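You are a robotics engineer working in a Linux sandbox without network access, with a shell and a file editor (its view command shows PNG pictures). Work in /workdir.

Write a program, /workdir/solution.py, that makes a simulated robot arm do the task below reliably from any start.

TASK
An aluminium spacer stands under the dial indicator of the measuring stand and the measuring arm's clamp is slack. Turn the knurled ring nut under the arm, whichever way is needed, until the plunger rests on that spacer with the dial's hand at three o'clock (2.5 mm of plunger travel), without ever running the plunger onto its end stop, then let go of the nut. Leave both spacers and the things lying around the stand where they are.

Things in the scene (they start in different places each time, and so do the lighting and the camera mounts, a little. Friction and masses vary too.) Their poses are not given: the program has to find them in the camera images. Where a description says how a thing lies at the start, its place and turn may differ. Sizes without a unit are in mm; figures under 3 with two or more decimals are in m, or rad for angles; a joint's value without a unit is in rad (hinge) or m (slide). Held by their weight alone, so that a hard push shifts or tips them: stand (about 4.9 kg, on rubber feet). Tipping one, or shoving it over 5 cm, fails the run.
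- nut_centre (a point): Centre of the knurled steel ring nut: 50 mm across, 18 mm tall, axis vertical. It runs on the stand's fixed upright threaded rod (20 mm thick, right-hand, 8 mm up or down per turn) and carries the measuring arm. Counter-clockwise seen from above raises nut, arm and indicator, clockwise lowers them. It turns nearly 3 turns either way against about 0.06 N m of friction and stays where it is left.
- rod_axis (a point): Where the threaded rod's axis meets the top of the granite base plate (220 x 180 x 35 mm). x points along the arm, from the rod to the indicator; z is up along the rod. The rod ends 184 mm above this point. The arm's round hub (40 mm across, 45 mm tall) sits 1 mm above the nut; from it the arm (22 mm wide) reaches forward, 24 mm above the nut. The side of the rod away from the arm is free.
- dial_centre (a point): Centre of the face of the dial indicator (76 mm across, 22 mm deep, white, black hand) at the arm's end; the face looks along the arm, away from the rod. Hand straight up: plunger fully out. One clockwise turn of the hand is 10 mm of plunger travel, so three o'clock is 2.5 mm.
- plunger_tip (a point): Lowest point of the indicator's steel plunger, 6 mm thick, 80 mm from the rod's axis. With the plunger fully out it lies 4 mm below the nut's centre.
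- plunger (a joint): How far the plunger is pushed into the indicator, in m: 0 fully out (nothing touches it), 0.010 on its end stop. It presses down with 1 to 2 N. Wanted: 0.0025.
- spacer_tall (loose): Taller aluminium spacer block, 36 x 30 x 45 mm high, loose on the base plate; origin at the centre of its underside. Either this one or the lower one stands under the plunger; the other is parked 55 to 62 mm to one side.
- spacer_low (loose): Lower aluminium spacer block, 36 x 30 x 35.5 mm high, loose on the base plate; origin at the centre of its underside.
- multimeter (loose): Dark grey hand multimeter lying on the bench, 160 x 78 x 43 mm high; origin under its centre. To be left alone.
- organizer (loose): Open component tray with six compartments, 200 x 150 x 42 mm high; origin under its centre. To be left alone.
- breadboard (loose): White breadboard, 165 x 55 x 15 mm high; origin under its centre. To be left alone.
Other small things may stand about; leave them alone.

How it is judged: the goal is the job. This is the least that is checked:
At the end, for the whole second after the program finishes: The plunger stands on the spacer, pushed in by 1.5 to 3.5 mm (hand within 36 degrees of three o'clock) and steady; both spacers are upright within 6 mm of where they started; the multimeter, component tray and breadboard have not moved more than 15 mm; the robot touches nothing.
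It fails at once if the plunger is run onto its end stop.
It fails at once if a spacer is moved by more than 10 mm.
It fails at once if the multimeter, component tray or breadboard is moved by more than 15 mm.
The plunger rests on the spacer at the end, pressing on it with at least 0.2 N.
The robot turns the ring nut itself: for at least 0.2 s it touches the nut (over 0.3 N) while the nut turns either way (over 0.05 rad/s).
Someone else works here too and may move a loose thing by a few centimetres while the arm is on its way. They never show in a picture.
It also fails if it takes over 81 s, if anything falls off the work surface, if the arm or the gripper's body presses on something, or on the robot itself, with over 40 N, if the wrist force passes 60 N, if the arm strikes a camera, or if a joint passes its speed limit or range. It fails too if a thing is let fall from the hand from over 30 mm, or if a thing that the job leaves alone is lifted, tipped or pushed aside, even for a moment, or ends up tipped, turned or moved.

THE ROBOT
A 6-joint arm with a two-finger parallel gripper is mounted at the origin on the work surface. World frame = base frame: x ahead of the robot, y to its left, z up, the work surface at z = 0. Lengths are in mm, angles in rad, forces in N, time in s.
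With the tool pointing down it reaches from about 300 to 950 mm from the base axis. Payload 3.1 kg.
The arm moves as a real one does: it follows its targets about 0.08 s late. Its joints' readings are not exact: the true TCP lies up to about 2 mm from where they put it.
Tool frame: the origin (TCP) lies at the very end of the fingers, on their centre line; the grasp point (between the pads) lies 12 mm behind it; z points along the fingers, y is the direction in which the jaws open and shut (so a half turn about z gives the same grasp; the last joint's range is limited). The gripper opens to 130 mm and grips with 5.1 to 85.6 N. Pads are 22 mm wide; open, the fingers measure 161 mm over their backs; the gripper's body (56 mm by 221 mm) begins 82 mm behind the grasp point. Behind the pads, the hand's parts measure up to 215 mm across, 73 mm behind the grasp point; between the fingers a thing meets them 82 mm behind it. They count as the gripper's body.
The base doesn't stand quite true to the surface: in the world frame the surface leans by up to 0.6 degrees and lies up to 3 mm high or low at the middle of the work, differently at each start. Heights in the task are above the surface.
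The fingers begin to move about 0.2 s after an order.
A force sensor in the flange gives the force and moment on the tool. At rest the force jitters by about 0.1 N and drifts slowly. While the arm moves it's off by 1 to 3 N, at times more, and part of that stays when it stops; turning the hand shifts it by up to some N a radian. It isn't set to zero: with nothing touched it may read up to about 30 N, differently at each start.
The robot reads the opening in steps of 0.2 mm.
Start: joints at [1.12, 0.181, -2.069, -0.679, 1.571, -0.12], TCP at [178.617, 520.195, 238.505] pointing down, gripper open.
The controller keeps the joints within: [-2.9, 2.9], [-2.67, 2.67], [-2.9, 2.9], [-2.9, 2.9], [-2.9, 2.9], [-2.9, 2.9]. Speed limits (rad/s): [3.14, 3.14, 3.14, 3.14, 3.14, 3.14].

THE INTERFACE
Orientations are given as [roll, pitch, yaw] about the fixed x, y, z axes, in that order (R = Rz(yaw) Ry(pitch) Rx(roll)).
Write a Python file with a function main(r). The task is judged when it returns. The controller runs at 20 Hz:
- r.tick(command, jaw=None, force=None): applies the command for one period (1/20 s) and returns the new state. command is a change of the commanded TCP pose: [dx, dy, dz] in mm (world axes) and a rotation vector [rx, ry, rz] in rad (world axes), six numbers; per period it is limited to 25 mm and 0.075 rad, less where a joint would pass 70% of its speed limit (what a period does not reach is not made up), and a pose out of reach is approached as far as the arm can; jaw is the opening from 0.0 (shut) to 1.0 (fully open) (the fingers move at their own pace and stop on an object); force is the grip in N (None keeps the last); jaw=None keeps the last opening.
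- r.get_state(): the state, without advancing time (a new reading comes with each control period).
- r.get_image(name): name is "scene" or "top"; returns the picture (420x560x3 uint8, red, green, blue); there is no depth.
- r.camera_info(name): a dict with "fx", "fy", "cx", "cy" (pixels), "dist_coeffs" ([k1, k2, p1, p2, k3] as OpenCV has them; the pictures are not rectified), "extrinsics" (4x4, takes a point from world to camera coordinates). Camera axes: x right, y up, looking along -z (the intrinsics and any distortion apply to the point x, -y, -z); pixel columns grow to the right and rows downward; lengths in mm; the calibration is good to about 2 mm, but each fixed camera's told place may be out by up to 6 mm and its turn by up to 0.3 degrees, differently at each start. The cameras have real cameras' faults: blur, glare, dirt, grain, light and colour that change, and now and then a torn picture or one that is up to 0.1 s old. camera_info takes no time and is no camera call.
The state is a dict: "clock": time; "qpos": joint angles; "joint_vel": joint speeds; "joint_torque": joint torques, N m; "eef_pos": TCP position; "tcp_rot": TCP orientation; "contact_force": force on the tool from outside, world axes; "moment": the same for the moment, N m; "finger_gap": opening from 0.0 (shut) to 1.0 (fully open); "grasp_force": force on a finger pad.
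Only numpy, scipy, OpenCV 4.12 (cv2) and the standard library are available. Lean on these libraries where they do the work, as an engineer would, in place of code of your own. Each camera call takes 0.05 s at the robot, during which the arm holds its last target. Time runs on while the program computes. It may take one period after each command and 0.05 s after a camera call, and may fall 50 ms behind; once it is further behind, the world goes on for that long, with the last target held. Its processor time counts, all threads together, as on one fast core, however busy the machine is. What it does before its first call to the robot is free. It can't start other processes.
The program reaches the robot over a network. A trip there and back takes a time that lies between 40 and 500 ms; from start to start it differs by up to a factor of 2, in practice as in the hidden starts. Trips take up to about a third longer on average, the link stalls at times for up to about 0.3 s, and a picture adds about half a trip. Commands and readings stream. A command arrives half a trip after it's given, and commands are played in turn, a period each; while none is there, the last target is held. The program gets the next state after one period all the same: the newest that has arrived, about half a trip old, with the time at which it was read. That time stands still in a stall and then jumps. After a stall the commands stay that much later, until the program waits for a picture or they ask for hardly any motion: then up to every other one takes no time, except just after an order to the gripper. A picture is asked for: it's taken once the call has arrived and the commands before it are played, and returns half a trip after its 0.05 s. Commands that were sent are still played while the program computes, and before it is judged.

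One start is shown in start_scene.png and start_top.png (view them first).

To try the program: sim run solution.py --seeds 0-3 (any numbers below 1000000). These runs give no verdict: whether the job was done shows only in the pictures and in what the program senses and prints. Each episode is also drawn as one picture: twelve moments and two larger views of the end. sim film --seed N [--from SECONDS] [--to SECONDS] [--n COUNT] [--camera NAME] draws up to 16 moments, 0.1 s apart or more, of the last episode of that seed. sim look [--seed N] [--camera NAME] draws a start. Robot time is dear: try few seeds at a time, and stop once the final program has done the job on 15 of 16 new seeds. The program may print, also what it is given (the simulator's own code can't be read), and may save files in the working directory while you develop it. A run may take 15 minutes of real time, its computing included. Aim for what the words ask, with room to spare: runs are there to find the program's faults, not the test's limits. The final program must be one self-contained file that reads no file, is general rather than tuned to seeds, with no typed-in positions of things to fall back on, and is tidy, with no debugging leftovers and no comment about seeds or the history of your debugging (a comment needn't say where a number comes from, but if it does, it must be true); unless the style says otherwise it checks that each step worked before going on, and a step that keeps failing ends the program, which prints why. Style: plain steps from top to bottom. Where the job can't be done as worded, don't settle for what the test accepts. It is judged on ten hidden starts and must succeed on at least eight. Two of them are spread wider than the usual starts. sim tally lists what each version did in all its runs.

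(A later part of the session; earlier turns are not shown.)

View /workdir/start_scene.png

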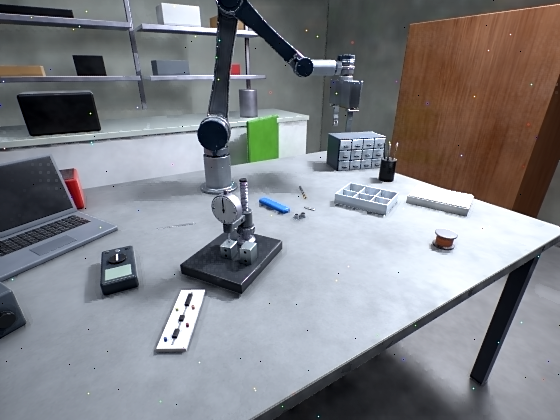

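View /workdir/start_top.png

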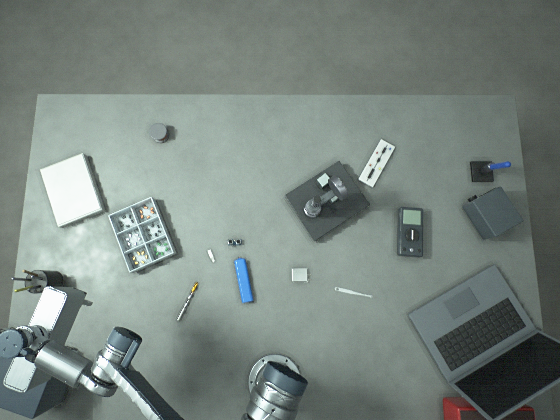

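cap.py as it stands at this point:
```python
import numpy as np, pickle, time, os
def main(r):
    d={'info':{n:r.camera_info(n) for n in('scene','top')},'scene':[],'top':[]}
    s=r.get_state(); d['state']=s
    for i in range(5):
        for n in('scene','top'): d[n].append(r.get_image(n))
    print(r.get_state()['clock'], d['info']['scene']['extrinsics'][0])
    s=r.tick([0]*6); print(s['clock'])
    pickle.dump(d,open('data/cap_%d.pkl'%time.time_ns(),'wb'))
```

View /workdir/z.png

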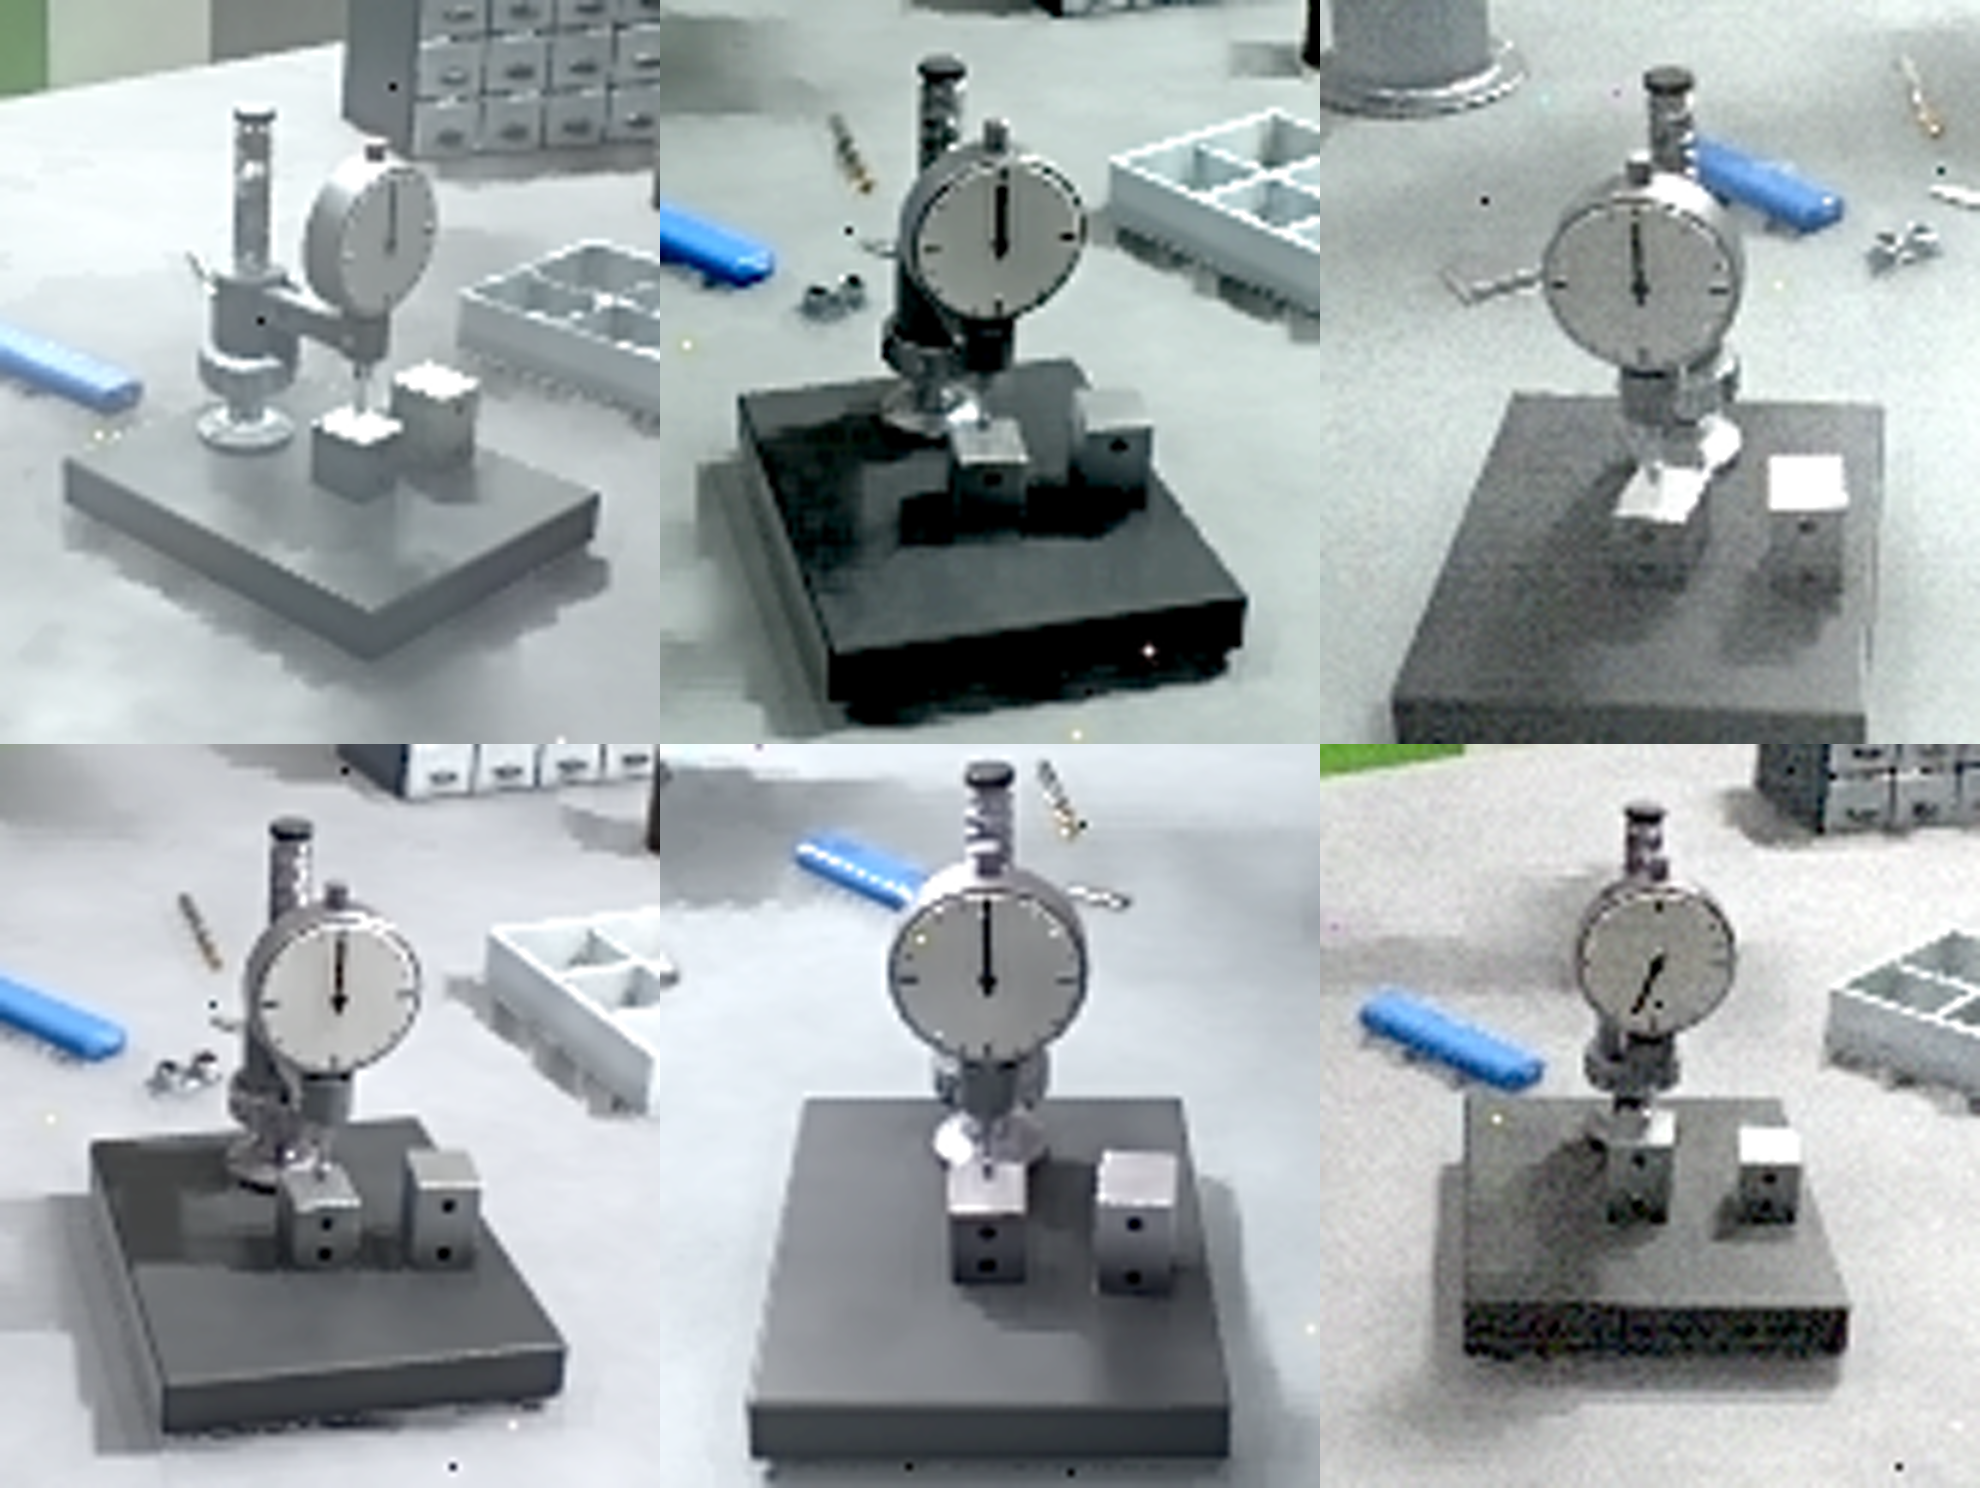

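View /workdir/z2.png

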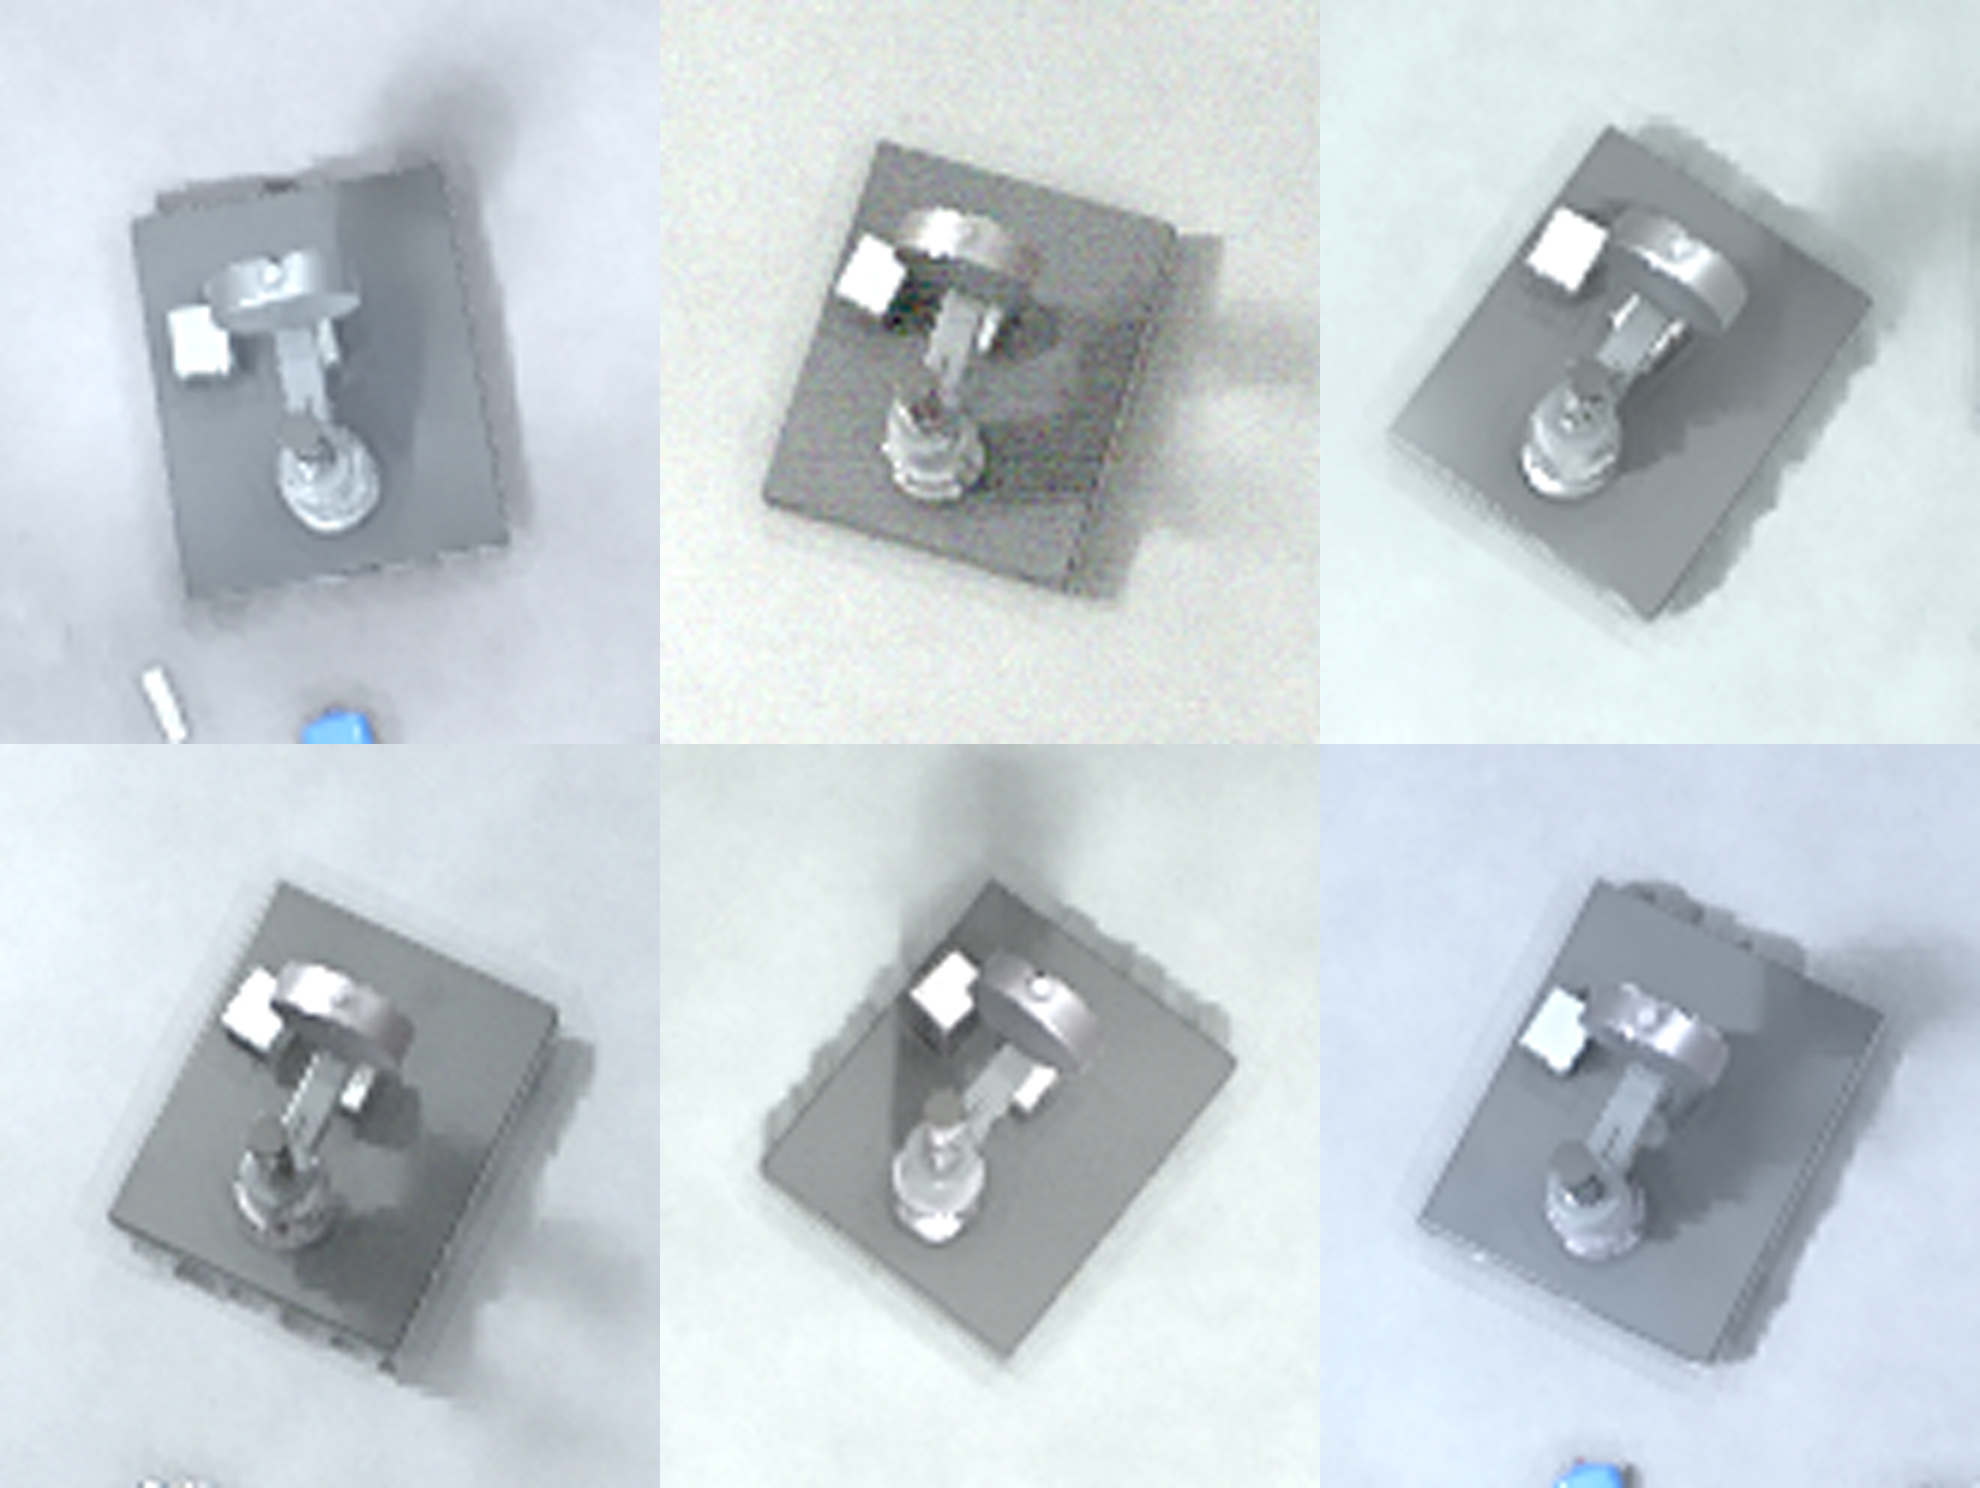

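```bash
cd /workdir; sim run cap.py --seeds 6-13 | grep -c ran
cat > vis.py <<'E'
import cv2
import numpy as np
from scipy.ndimage import map_coordinates
from scipy.optimize import minimize
from scipy.spatial.transform import Rotation

PLATE = np.array([220.0, 180.0, 35.0])
ROD_X = -50.0
DIAL_RADIUS = 38.0


def turn_z(angle):
    return Rotation.from_euler("z", angle).as_matrix()


class View:
    """A denoised grey picture that can be sampled at points of the world."""

    def __init__(self, info, frames):
        grey = np.median([f.astype(np.float32).mean(axis=2) for f in frames], axis=0).astype(np.float32)
        ring = np.ones((3, 3), np.uint8)
        ring[1, 1] = 0
        grey = np.clip(grey, cv2.erode(grey, ring), cv2.dilate(grey, ring))  # stuck pixels
        self.image = np.log(grey + 0.1 * np.median(grey) + 1.0)
        self.info = info
        self.pose = np.diag([1.0, -1.0, -1.0]) @ np.asarray(info["extrinsics"], float)[:3]
        self.position = -self.pose[:, :3].T @ self.pose[:, 3]
        self.matrix = np.array([[info["fx"], 0, info["cx"]], [0, info["fy"], info["cy"]], [0, 0, 1.0]])
        self.distortion = np.asarray(info["dist_coeffs"], float)

    def project(self, points):
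        local = points.reshape(-1, 3) @ self.pose[:, :3].T + self.pose[:, 3]
        pixels = cv2.projectPoints(local, np.zeros(3), np.zeros(3), self.matrix, self.distortion)[0]
        return pixels.reshape(points.shape[:-1] + (2,))

    def at_pixels(self, pixels):
        return map_coordinates(self.image, [pixels[..., 1], pixels[..., 0]], order=1, mode="nearest")

    def at(self, points):
        return self.at_pixels(self.project(points))


def plate_candidates(top, count=4):
    """Poses (x, y, yaw) of the plate-sized dark rectangles within reach, best first."""
    cell, size = 5.0, 260
    middle = np.array([600.0, 0.0])
    axis = (np.arange(size) - (size - 1) / 2) * cell
    gx, gy = np.meshgrid(axis, axis)
    plan = top.at(np.dstack([gx + middle[0], gy + middle[1], np.full_like(gx, PLATE[2])]))
    half_x, half_y = np.rint(PLATE[:2] / 2 / cell).astype(int)
    found = []
    for yaw in np.radians(np.arange(-90, 90, 4)):
        warp = cv2.getRotationMatrix2D(((size - 1) / 2,) * 2, np.degrees(yaw), 1.0)
        turned = cv2.warpAffine(plan, warp, (size, size), borderMode=cv2.BORDER_REPLICATE)
        sides = []
        for dim, half, window in ((1, half_x, (1, 2 * half_y - 1)), (0, half_y, (2 * half_x - 1, 1))):
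            step = np.roll(turned, -2, dim) - np.roll(turned, 2, dim)
            step = cv2.blur(np.clip(step, -0.3, 0.3), window)
            sides += [np.roll(step, -half, dim), -np.roll(step, half, dim)]
        score = np.mean(sides, axis=0) + np.min(sides, axis=0)
        _, best, _, (col, row) = cv2.minMaxLoc(score)
        found.append((best, np.r_[middle + turn_z(yaw)[:2, :2] @ [axis[col], axis[row]], yaw]))
    found.sort(key=lambda item: -item[0])
    distinct = []
    for s, pose in found:
        if all(np.linalg.norm(pose[:2] - other[:2]) > 60 for _, other in distinct):
            distinct.append((s, pose))
    return distinct[:count]


def outline_contrast(view, pose):
    """How well the plate's outline, placed at pose, lies on dark-to-bright steps."""
    box = np.array([[x, y, z] for x in (-0.5, 0.5) for y in (-0.5, 0.5) for z in (0, 1)]) * PLATE
    corners = view.project(box @ turn_z(pose[2]).T + [pose[0], pose[1], 0])
    hull = corners[cv2.convexHull(corners.astype(np.float32), returnPoints=False).ravel()]
    edges = np.roll(hull, -1, axis=0) - hull
    lengths = np.linalg.norm(edges, axis=1)
    outward = (edges[:, ::-1] * [1, -1] / lengths[:, None])[:, None]
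    points = hull[:, None] + np.linspace(0.04, 0.96, 30)[:, None] * edges[:, None]
    step = view.at_pixels(points + 0.9 * outward) - view.at_pixels(points - 0.9 * outward)
    return np.average(np.tanh(step / 0.5).mean(axis=1), weights=lengths)


def fit_plate(view, guess, reach):
    shifts = [np.array([x, y, 0.0]) for x in np.linspace(-reach, reach, 9) for y in np.linspace(-reach, reach, 9)]
    start = max((guess + s for s in shifts), key=lambda p: outline_contrast(view, p))
    simplex = start + np.vstack([np.zeros(3), np.diag([3.0, 3.0, 0.03])])
    fit = minimize(lambda p: -outline_contrast(view, p), start, method="Nelder-Mead",
                   options={"initial_simplex": simplex, "xatol": 0.1, "fatol": 1e-4})
    return fit.x, -fit.fun
E
cat > t1.py <<'E'
from vis import *
import pickle,glob,time
np.set_printoptions(precision=2,suppress=True)
tiles=[]
for f in sorted(glob.glob('data/cap*')):
    d=pickle.load(open(f,'rb')); t=time.process_time()
    top=View(d['info']['top'],d['top']); sc=View(d['info']['scene'],d['scene'])
    c=plate_candidates(top)
    p,s=fit_plate(top,c[0][1],8); q,s2=fit_plate(sc,p,20)
    print([round(a,2) for a,_ in c],p[:2],np.degrees(p[2]).round(1),round(s,2),(q-p)*[1,1,57.3],round(s2,2),round(time.process_time()-t,2))
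    if len(c)>1:
        p2,s=fit_plate(top,c[1][1],8); print('      2nd',p2,s,fit_plate(sc,p2,20)[1])
    # dial plane
    y,z=np.meshgrid(np.arange(-60,60,.5),np.arange(230,110,-.5))
    P=np.dstack([np.full_like(y,41),y,z])@turn_z(p[2]).T+[q[0],q[1],0]
    a=np.exp(sc.at(P)); a=(a/a.max()*255).astype(np.uint8); 
    v=sc.position[:2]-p[:2]; cv2.putText(a,'%d'%np.degrees(p[2]-np.arctan2(v[1],v[0])),(2,20),0,.6,255)
    tiles.append(a)
tiles+= [tiles[0]*0]*(-len(tiles)%5)
cv2.imwrite('z.png',np.vstack([np.hstack(tiles[i:i+5]) for i in range(0,len(tiles),5)]))
E
python3 t1.py
```

View /workdir/z.png

```text
8
[0.38, 0.36, 0.34, 0.21] [558.38 129.71] 7.6 0.3 [-4.46 -4.87  0.36] 0.31 0.74
      2nd [174.9  700.49  -0.1 ] 0.09554055158898657 0.1714267254287879
[0.45, 0.41, 0.34, 0.3] [677.88  44.69] -22.1 0.52 [-4.08 -4.87 -0.08] 0.67 0.91
      2nd [516.73 419.17   0.02] 0.3927926366537907 0.46277792120496236
[0.5, 0.43, 0.37] [533.06 394.84] -19.9 0.38 [ 5.05 21.13 -0.47] 0.28 0.68
      2nd [ 641.79 -134.19   -0.63] 0.3918545267036555 0.5329835901742717
[0.54, 0.45, 0.31, 0.29] [519.1  412.71] -15.7 0.44 [26.93 -5.25  0.91] 0.3 0.67
      2nd [646.99  46.44  -0.44] 0.43369959335623165 0.5356934392754917
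[0.55, 0.33, 0.28, 0.26] [685.23 -66.89] -33.7 0.51 [-8.86  7.85  0.35] 0.65 0.65
      2nd [189.78 689.26  -0.14] 0.10192665516144889 0.2577919171145806
[0.44, 0.32, 0.27, 0.23] [560.82  61.15] -32.3 0.32 [ 3.71 -4.08  1.16] 0.54 0.51
      2nd [ 114.65 -625.55   -1.44] 0.031071583272396067 0.14081907241996067
[0.46, 0.44, 0.31, 0.27] [534.79 405.08] -17.1 0.31 [13.16 20.91 -0.79] 0.32 0.61
      2nd [601.36 -38.4   -0.99] 0.39238902589713837 0.6518320557617652
[0.57, 0.35, 0.34, 0.33] [568.     7.47] -29.6 0.6 [16.88 -5.39  0.1 ] 0.67 0.43
      2nd [196.12 722.55   1.33] 0.11069039841601723 0.19307463862963756
[0.45, 0.35, 0.35, 0.28] [ 620.96 -147.67] -41.0 0.37 [-17.86   7.47   0.1 ] 0.59 0.57
      2nd [574.28 378.79  -0.35] 0.16574417987837753 0.43322822023430796
[0.57, 0.33, 0.24, 0.23] [668.34  50.13] 3.3 0.56 [ 0.26  1.59 -0.46] 0.49 0.56
      2nd [ 124.91 -633.33   -1.44] 0.06693001334020741 0.03895886924613138
[0.49, 0.22, 0.21, 0.2] [ 554.48 -101.37] -30.2 0.36 [13.58 -8.38 -0.01] 0.66 0.58
      2nd [  38.05 -597.81   -0.01] 0.0748039501579829 0.1450578323710118
[0.48, 0.39, 0.33, 0.23] [637.89  28.77] -22.4 0.42 [-10.82  11.56   0.47] 0.44 0.57
      2nd [159.05 693.83  -0.1 ] 0.10941763182706248 0.1429395862059725
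[0.48, 0.35, 0.31, 0.26] [665.04 160.32] -42.2 0.43 [-3.24 -0.7   0.58] 0.46 0.57
      2nd [ 492.61 -683.51   -1.19] 0.1742064414279787 0.1984000395070662
[0.53, 0.33, 0.3] [649.37 -29.38] -17.9 0.55 [-0.65 -7.16 -1.07] 0.56 0.58
      2nd [ 106.35 -618.65   -1.43] 0.0745653429537128 0.11315939318230704
```

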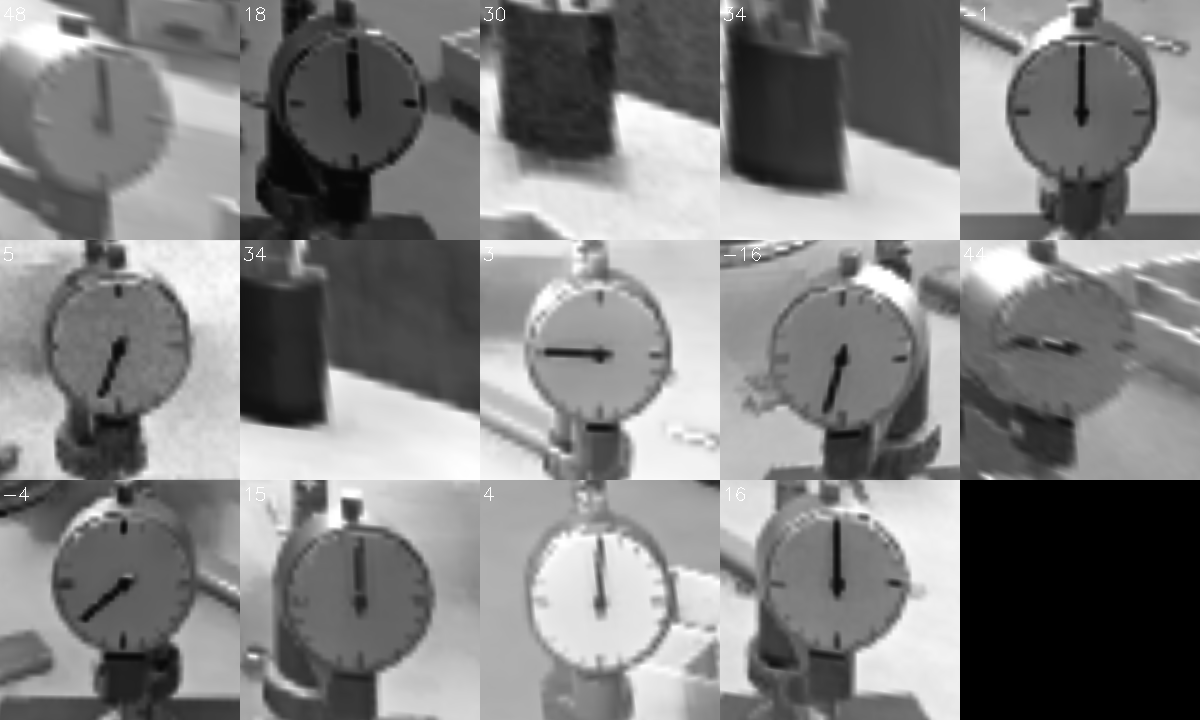

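```bash
cd /workdir; python3 - <<'E'
s=open('vis.py').read()
s=s.replace("""        grey = np.clip(grey, cv2.erode(grey, ring), cv2.dilate(grey, ring))  # stuck pixels
""","""        stuck = (grey < 0.5 * cv2.erode(grey, ring)) | (grey > 1.3 * cv2.dilate(grey, ring))
        grey = np.where(stuck, cv2.medianBlur(grey, 3), grey)
""")
s=s.replace("""            step = np.roll(turned, -2, dim) - np.roll(turned, 2, dim)
""","""            outside = np.minimum(np.roll(turned, -2, dim), np.roll(turned, -4, dim))
            step = np.roll(turned, -2, dim) - np.roll(turned, 2, dim)
""") if 0 else s
a=s.index('def outline_contrast'); b=s.index('def fit_plate')
s=s[:a]+'''def edge_steps(view, starts, ends):
    """Mean brightness step across each picture edge, and the edges' lengths."""
    edges = ends - starts
    lengths = np.linalg.norm(edges, axis=1)
    across = 0.9 * (edges[:, ::-1] * [1, -1] / lengths[:, None])[:, None]
    points = starts[:, None] + np.linspace(0.04, 0.96, 30)[:, None] * edges[:, None]
    step = view.at_pixels(points + across) - view.at_pixels(points - across)
    return np.tanh(step / 0.35).mean(axis=1), lengths


def outline_contrast(view, pose):
    """How well the plate's edges, placed at pose, lie on steps in brightness."""
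    box = np.array([[x, y, z] for z in (1, 0) for x, y in ((-0.5, -0.5), (0.5, -0.5), (0.5, 0.5), (-0.5, 0.5))]) * PLATE
    corners = view.project(box @ turn_z(pose[2]).T + [pose[0], pose[1], 0])
    hull = corners[cv2.convexHull(corners.astype(np.float32), returnPoints=False).ravel()]
    outline, outline_lengths = edge_steps(view, hull, np.roll(hull, -1, axis=0))
    face, face_lengths = edge_steps(view, corners[:4], np.roll(corners[:4], -1, axis=0))
    return np.average(np.r_[outline, np.abs(face)], weights=np.r_[outline_lengths, face_lengths])


'''+s[b:]
s+='''

FACE = np.arange(-34.0, 35.0)
HAND_ANGLES = np.arange(0, 360, 3)


def dial_pictures():
    """The dial's face at 1 mm a pixel, for each of HAND_ANGLES."""
    right, up = np.meshgrid(FACE, -FACE)

    def bar(angle, start, end, width):
        sin, cos = np.sin(np.radians(angle)), np.cos(np.radians(angle))
        along, beside = right * sin + up * cos, right * cos - up * sin
        return np.clip(np.minimum(width / 2 - np.abs(beside), np.minimum(along - start, end - along)) + 0.5, 0, 1)

    marks = np.max([0.7 * bar(a, 26, 34, 2.5) for a in (0, 90, 180, 270)] + [np.hypot(right, up) < 4], axis=0)
    faces = [-np.maximum(marks, bar(a, -6, 31, 3)).astype(np.float32) for a in HAND_ANGLES]
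    return [cv2.GaussianBlur(f, (0, 0), 1.5) for f in faces], (np.hypot(right, up) <= 33).astype(np.float32)


DIAL_PICTURES, DIAL_MASK = dial_pictures()


def match_dial(scene, centre, yaw, reach, stride=1):
    """Look for the dial within reach of centre: (likeness, centre, hand's angle in degrees)."""
    axis = np.arange(FACE[0] - reach, FACE[-1] + reach + 1)
    right, up = np.meshgrid(axis, -axis)
    plane = centre + np.dstack([0 * up, right, up]) @ turn_z(yaw).T
    patch = scene.at(plane).astype(np.float32)
    patch -= patch.mean()
    scores = np.nan_to_num([cv2.matchTemplate(patch, picture, cv2.TM_CCOEFF_NORMED, mask=DIAL_MASK)
                            for picture in DIAL_PICTURES[::stride]], posinf=0.0)
    hand, row, col = np.unravel_index(scores.argmax(), scores.shape)
    global DBG; DBG=(patch,scores)
    return scores.max(), plane[row + len(FACE) // 2, col + len(FACE) // 2], HAND_ANGLES[::stride][hand]
'''
open('vis.py','w').write(s)
E
cat > t1.py <<'E'
from vis import *
import vis
import pickle,glob,time
np.set_printoptions(precision=1,suppress=True)
tiles=[];ov=[]
for f in sorted(glob.glob('data/cap*')):
    d=pickle.load(open(f,'rb')); t=time.process_time()
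    top=View(d['info']['top'],d['top']); sc=View(d['info']['scene'],d['scene'])
    R=[]
    for s0,c in plate_candidates(top):
        p,s=fit_plate(top,c,8); q,s2=fit_plate(sc,p,20)
        m=match_dial(sc,np.array([41,0,175])@turn_z(p[2]).T+[q[0],q[1],0],p[2],20,3)
        R.append((m[0],s,s2,p,q,m,vis.DBG))
    R.sort(key=lambda a:-a[0]); _,s,s2,p,q,m,dbg=R[0]
    m2=match_dial(sc,m[1],p[2],4); sc_=vis.DBG[1].max((1,2)); far=abs((HAND_ANGLES-m2[2]+180)%360-180)>25
    print(p*[1,1,57.3],(q-p)*[1,1,57.3],'dial',(m2[1]-[q[0],q[1],0])@turn_z(p[2]),m2[2],'%.2f/%.2f'%(m2[0],sc_[far].max()),[tuple(round(float(x),2) for x in a[:3]) for a in R[:3]],round(time.process_time()-t,2))
    for v,pp in((top,p),(sc,q)):
        box = np.array([[x, y, z] for z in (1, 0) for x, y in ((-0.5, -0.5), (0.5, -0.5), (0.5, 0.5), (-0.5, 0.5))]) * PLATE
        box=np.vstack([box,[-50,0,219],[-50,0,35]])
        c=v.project(box@turn_z(pp[2]).T+[pp[0],pp[1],0]); o=(v.project(np.array([pp[0],pp[1],70.]))-65).astype(int)
        im=np.exp(v.image[o[1]:o[1]+130,o[0]:o[0]+130]); im=cv2.cvtColor(cv2.resize((im/im.max()*255).astype(np.uint8),None,fx=3,fy=3,interpolation=cv2.INTER_CUBIC),cv2.COLOR_GRAY2BGR)
        for k in c: cv2.circle(im,tuple(np.rint((k-o)*3+1).astype(int)),2,(0,0,255),-1)
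        ov.append(im)
ov+=[ov[0]*0]*(-len(ov)%6)
cv2.imwrite('z.png',np.vstack([np.hstack(ov[i:i+6]) for i in range(0,len(ov),6)]))
E
python3 t1.py
```

View /workdir/z.png

```text
[556.8 129.4   7.8] [  6.5 -14.3  -0.7] dial [ 41.  -8. 173.] 0 0.82/0.46 [(0.82, 0.38, 0.4), (0.38, 0.13, 0.18), (0.24, 0.21, 0.23)] 5.71
[676.1  45.2 -22. ] [-4.1 -3.9  0.3] dial [ 41.  -3. 177.] 357 0.89/0.49 [(0.89, 0.62, 0.74), (0.37, 0.12, 0.19), (0.36, 0.53, 0.48)] 5.91
[ 641.5 -134.3  -36.5] [-14.9   5.2   0.4] dial [ 41.  -1. 177.] 0 0.90/0.57 [(0.9, 0.51, 0.65), (0.38, 0.1, 0.12), (0.36, 0.52, 0.41)] 6.73
[645.7  46.5 -24.8] [ 6.4 -1.1  0.6] dial [ 41.  -3. 175.] 0 0.86/0.58 [(0.86, 0.55, 0.69), (0.35, 0.57, 0.31), (0.27, 0.18, 0.18)] 8.15
[683.7 -66.5 -33.7] [-3.4  5.   0.2] dial [ 41.   1. 177.] 0 0.87/0.57 [(0.87, 0.64, 0.79), (0.61, 0.15, 0.21), (0.46, 0.09, 0.13)] 5.6
[560.7  61.1 -33.1] [ 2.7 -3.   1.7] dial [ 41.   0. 176.] 198 0.83/0.55 [(0.83, 0.43, 0.68), (0.48, 0.09, 0.2), (0.47, 0.05, 0.16)] 5.5
[600.  -39.1 -56.1] [-2.3  3.6  0.5] dial [ 41.   3. 176.] 0 0.87/0.57 [(0.87, 0.5, 0.76), (0.37, 0.09, 0.18), (0.33, 0.4, 0.37)] 7.27
[567.3   7.8 -29.5] [16.3 -5.2 -0.1] dial [ 41.  -0. 172.] 273 0.83/0.50 [(0.82, 0.74, 0.8), (0.58, 0.13, 0.26), (0.23, 0.36, 0.17)] 6.72
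[ 619.4 -146.8  -41.5] [-8.9  0.5  0.6] dial [ 41.   4. 176.] 198 0.89/0.49 [(0.89, 0.48, 0.68), (0.45, 0.08, 0.2), (0.38, 0.24, 0.46)] 7.35
[668.6  50.2   3.2] [-0.8  2.2 -0.1] dial [ 41.  -6. 175.] 279 0.81/0.48 [(0.81, 0.68, 0.67), (0.26, 0.14, 0.09), (0.23, 0.09, 0.13)] 6.01
[ 553.3 -100.8  -30.3] [ 7.2 -4.5 -0.1] dial [ 41.   1. 174.] 231 0.88/0.48 [(0.86, 0.47, 0.8), (0.53, 0.1, 0.07), (0.46, 0.17, 0.38)] 6.55
[637.1  28.6 -22.3] [-0.8  7.8 -0. ] dial [ 41.  -3. 173.] 357 0.86/0.51 [(0.86, 0.55, 0.52), (0.61, 0.21, 0.06), (0.4, 0.15, 0.18)] 5.52
[663.9 159.8 -42.4] [  8.9 -10.3   0.6] dial [ 41.  -1. 176.] 0 0.89/0.55 [(0.89, 0.54, 0.57), (0.44, 0.15, 0.13), (0.24, 0.23, 0.19)] 5.32
[647.9 -29.1 -18. ] [-5.1 -3.7 -0.4] dial [ 41.  -1. 175.] 0 0.90/0.53 [(0.9, 0.68, 0.65), (0.35, 0.11, 0.17), (0.24, 0.11, 0.04)] 4.95
```

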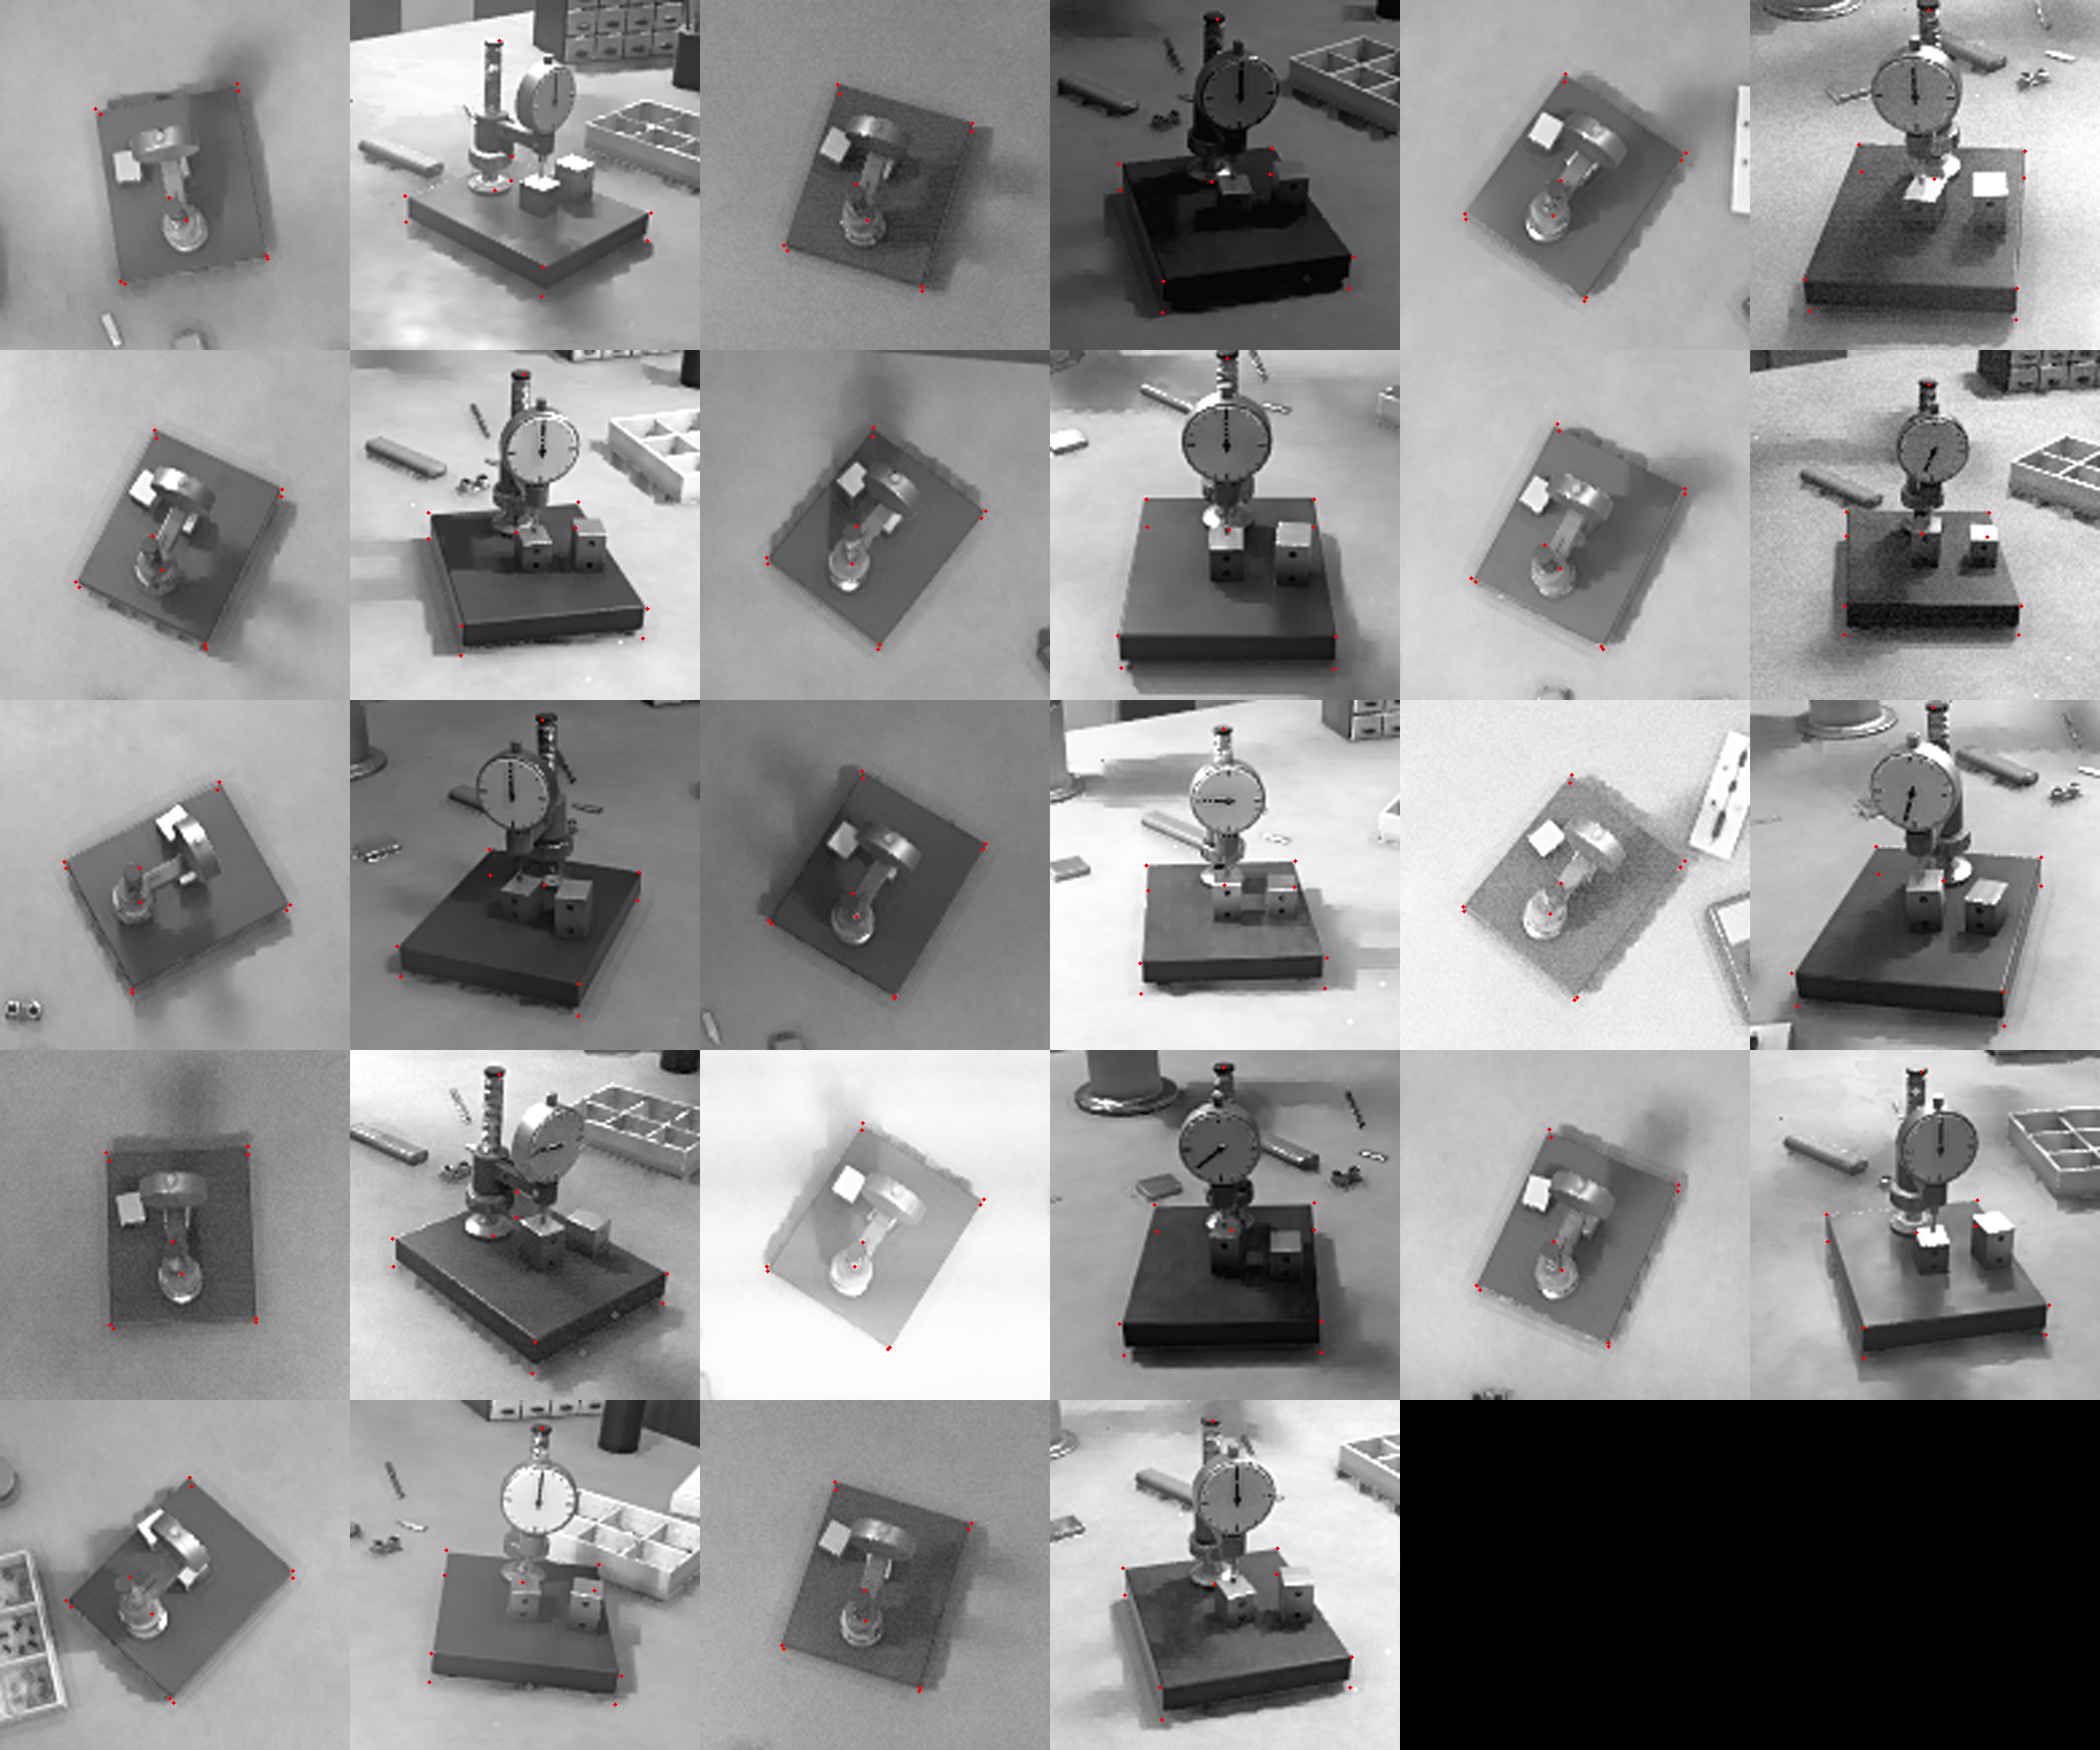

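```bash
cd /workdir; python3 - <<'E'
s=open('vis.py').read()
s=s.replace("""        stuck = (grey < 0.5 * cv2.erode(grey, ring)) | (grey > 1.3 * cv2.dilate(grey, ring))
""","""        stuck = np.abs(grey - np.clip(grey, cv2.erode(grey, ring), cv2.dilate(grey, ring))) > 0.3 * np.median(grey)
""")
s=s.replace("""    box = np.array([[x, y, z] for z in (1, 0) for x, y in ((-0.5, -0.5), (0.5, -0.5), (0.5, 0.5), (-0.5, 0.5))]) * PLATE
    corners = view.project(box @""","""    corners = view.project(BOX @""")
s=s.replace("ROD_X = -50.0","BOX=np.array([[x, y, z] for z in (35, 8) for x, y in ((-110,-90),(110,-90),(110,90),(-110,90))],float)")
a=s.index("    return [cv2.GaussianBlur(f")
s=s[:a]+'''    return standardised(np.array([cv2.GaussianBlur(f, (0, 0), 1.5)[ON_FACE] for f in faces]))


def standardised(rows):
    rows = rows - rows.mean(axis=-1, keepdims=True)
    return rows / (np.linalg.norm(rows, axis=-1, keepdims=True) + 1e-6)


ON_FACE = np.hypot(*np.meshgrid(FACE, FACE)) <= 33
DIAL_PICTURES = dial_pictures()


def match_dial(scene, centre, yaw, reach, stride=1):
    axis = np.arange(FACE[0] - reach, FACE[-1] + reach + 1)
    right, up = np.meshgrid(axis, -axis)
    plane = centre + np.dstack([0 * up, right, up]) @ turn_z(yaw).T
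    windows = np.lib.stride_tricks.sliding_window_view(scene.at(plane), ON_FACE.shape)[:, :, ON_FACE]
    scores = np.tensordot(standardised(windows), DIAL_PICTURES, axes=(2, 1))
    row, col, hand = np.unravel_index(scores.argmax(), scores.shape)
    global DBG; DBG=(0,scores.transpose(2,0,1))
    return scores.max(), plane[row + len(FACE) // 2, col + len(FACE) // 2], HAND_ANGLES[hand]
'''
open('vis.py','w').write(s)
E
cat > t2.py <<'E'
from vis import *
import vis,pickle,glob
np.set_printoptions(precision=1,suppress=True)
D=[]
for f in sorted(glob.glob('data/cap*')):
    d=pickle.load(open(f,'rb'))
    top=View(d['info']['top'],d['top']); sc=View(d['info']['scene'],d['scene'])
    R=[]
    for s0,c in plate_candidates(top):
        p,s=fit_plate(top,c,8)
        m=match_dial(sc,np.array([31,0,178])@turn_z(p[2]).T+[p[0],p[1],0],p[2],20,3)
        R.append((m[0],p))
    D.append((top,sc,max(R,key=lambda a:a[0])[1]))
for zt,zb in((35,0),(35,4),(35,6),(35,8),(35,10),(38,11),(41,14),(32,5)):
    vis.BOX[:4,2]=zt;vis.BOX[4:,2]=zb;o=[]
    for top,sc,p in D:
        p,s=fit_plate(top,p,4);q,s2=fit_plate(sc,p,20)
        v=sc.position[:2]-p[:2];a=np.arctan2(v[1],v[0])
        m=match_dial(sc,np.array([31,0,178])@turn_z(p[2]).T+[q[0],q[1],0],p[2],20,3)
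        o.append([100*s,100*s2,*((q-p)@turn_z(a))[:2],57.3*(q-p)[2],*((m[1]-[q[0],q[1],0])@turn_z(p[2]))[1:]])
    print(zt,zb,np.mean(o,0),np.std(o,0))
E
OMP_NUM_THREADS=1 python3 t2.py
```

```text
35 0 [ 55.7  67.1   1.4  -0.5   0.3   0.8 170.3] [10.1 10.9  9.1  3.7  0.5  2.   1.5]
35 4 [ 55.9  68.5   0.6  -0.3   0.3   0.3 169.7] [10.2  9.9  9.7  3.6  0.6  1.7  1.6]
35 6 [ 56.1  69.2   1.3  -0.5   0.3   0.6 170.1] [10.3  9.6  9.6  3.6  0.4  1.7  1.8]
35 8 [ 56.2  70.8   1.   -0.5   0.4   0.5 169.9] [10.3  9.7  8.5  3.7  0.4  1.7  1.6]
35 10 [ 56.3  70.9   2.   -0.3   0.4   0.4 170.4] [10.3 10.2  8.7  3.7  0.5  1.8  1.4]
38 11 [ 56.6  68.    5.7   0.    0.4   0.4 171.7] [10.2  9.7  8.8  3.8  0.5  1.9  1.4]
41 14 [ 56.8  64.   11.1   0.2   0.3   0.6 173.9] [10.1 10.4  9.1  4.1  0.7  2.7  1.5]
32 5 [ 55.6  71.8  -3.8  -0.9   0.3   0.6 168.1] [10.4 10.3  8.4  3.7  0.4  1.6  1.5]
```

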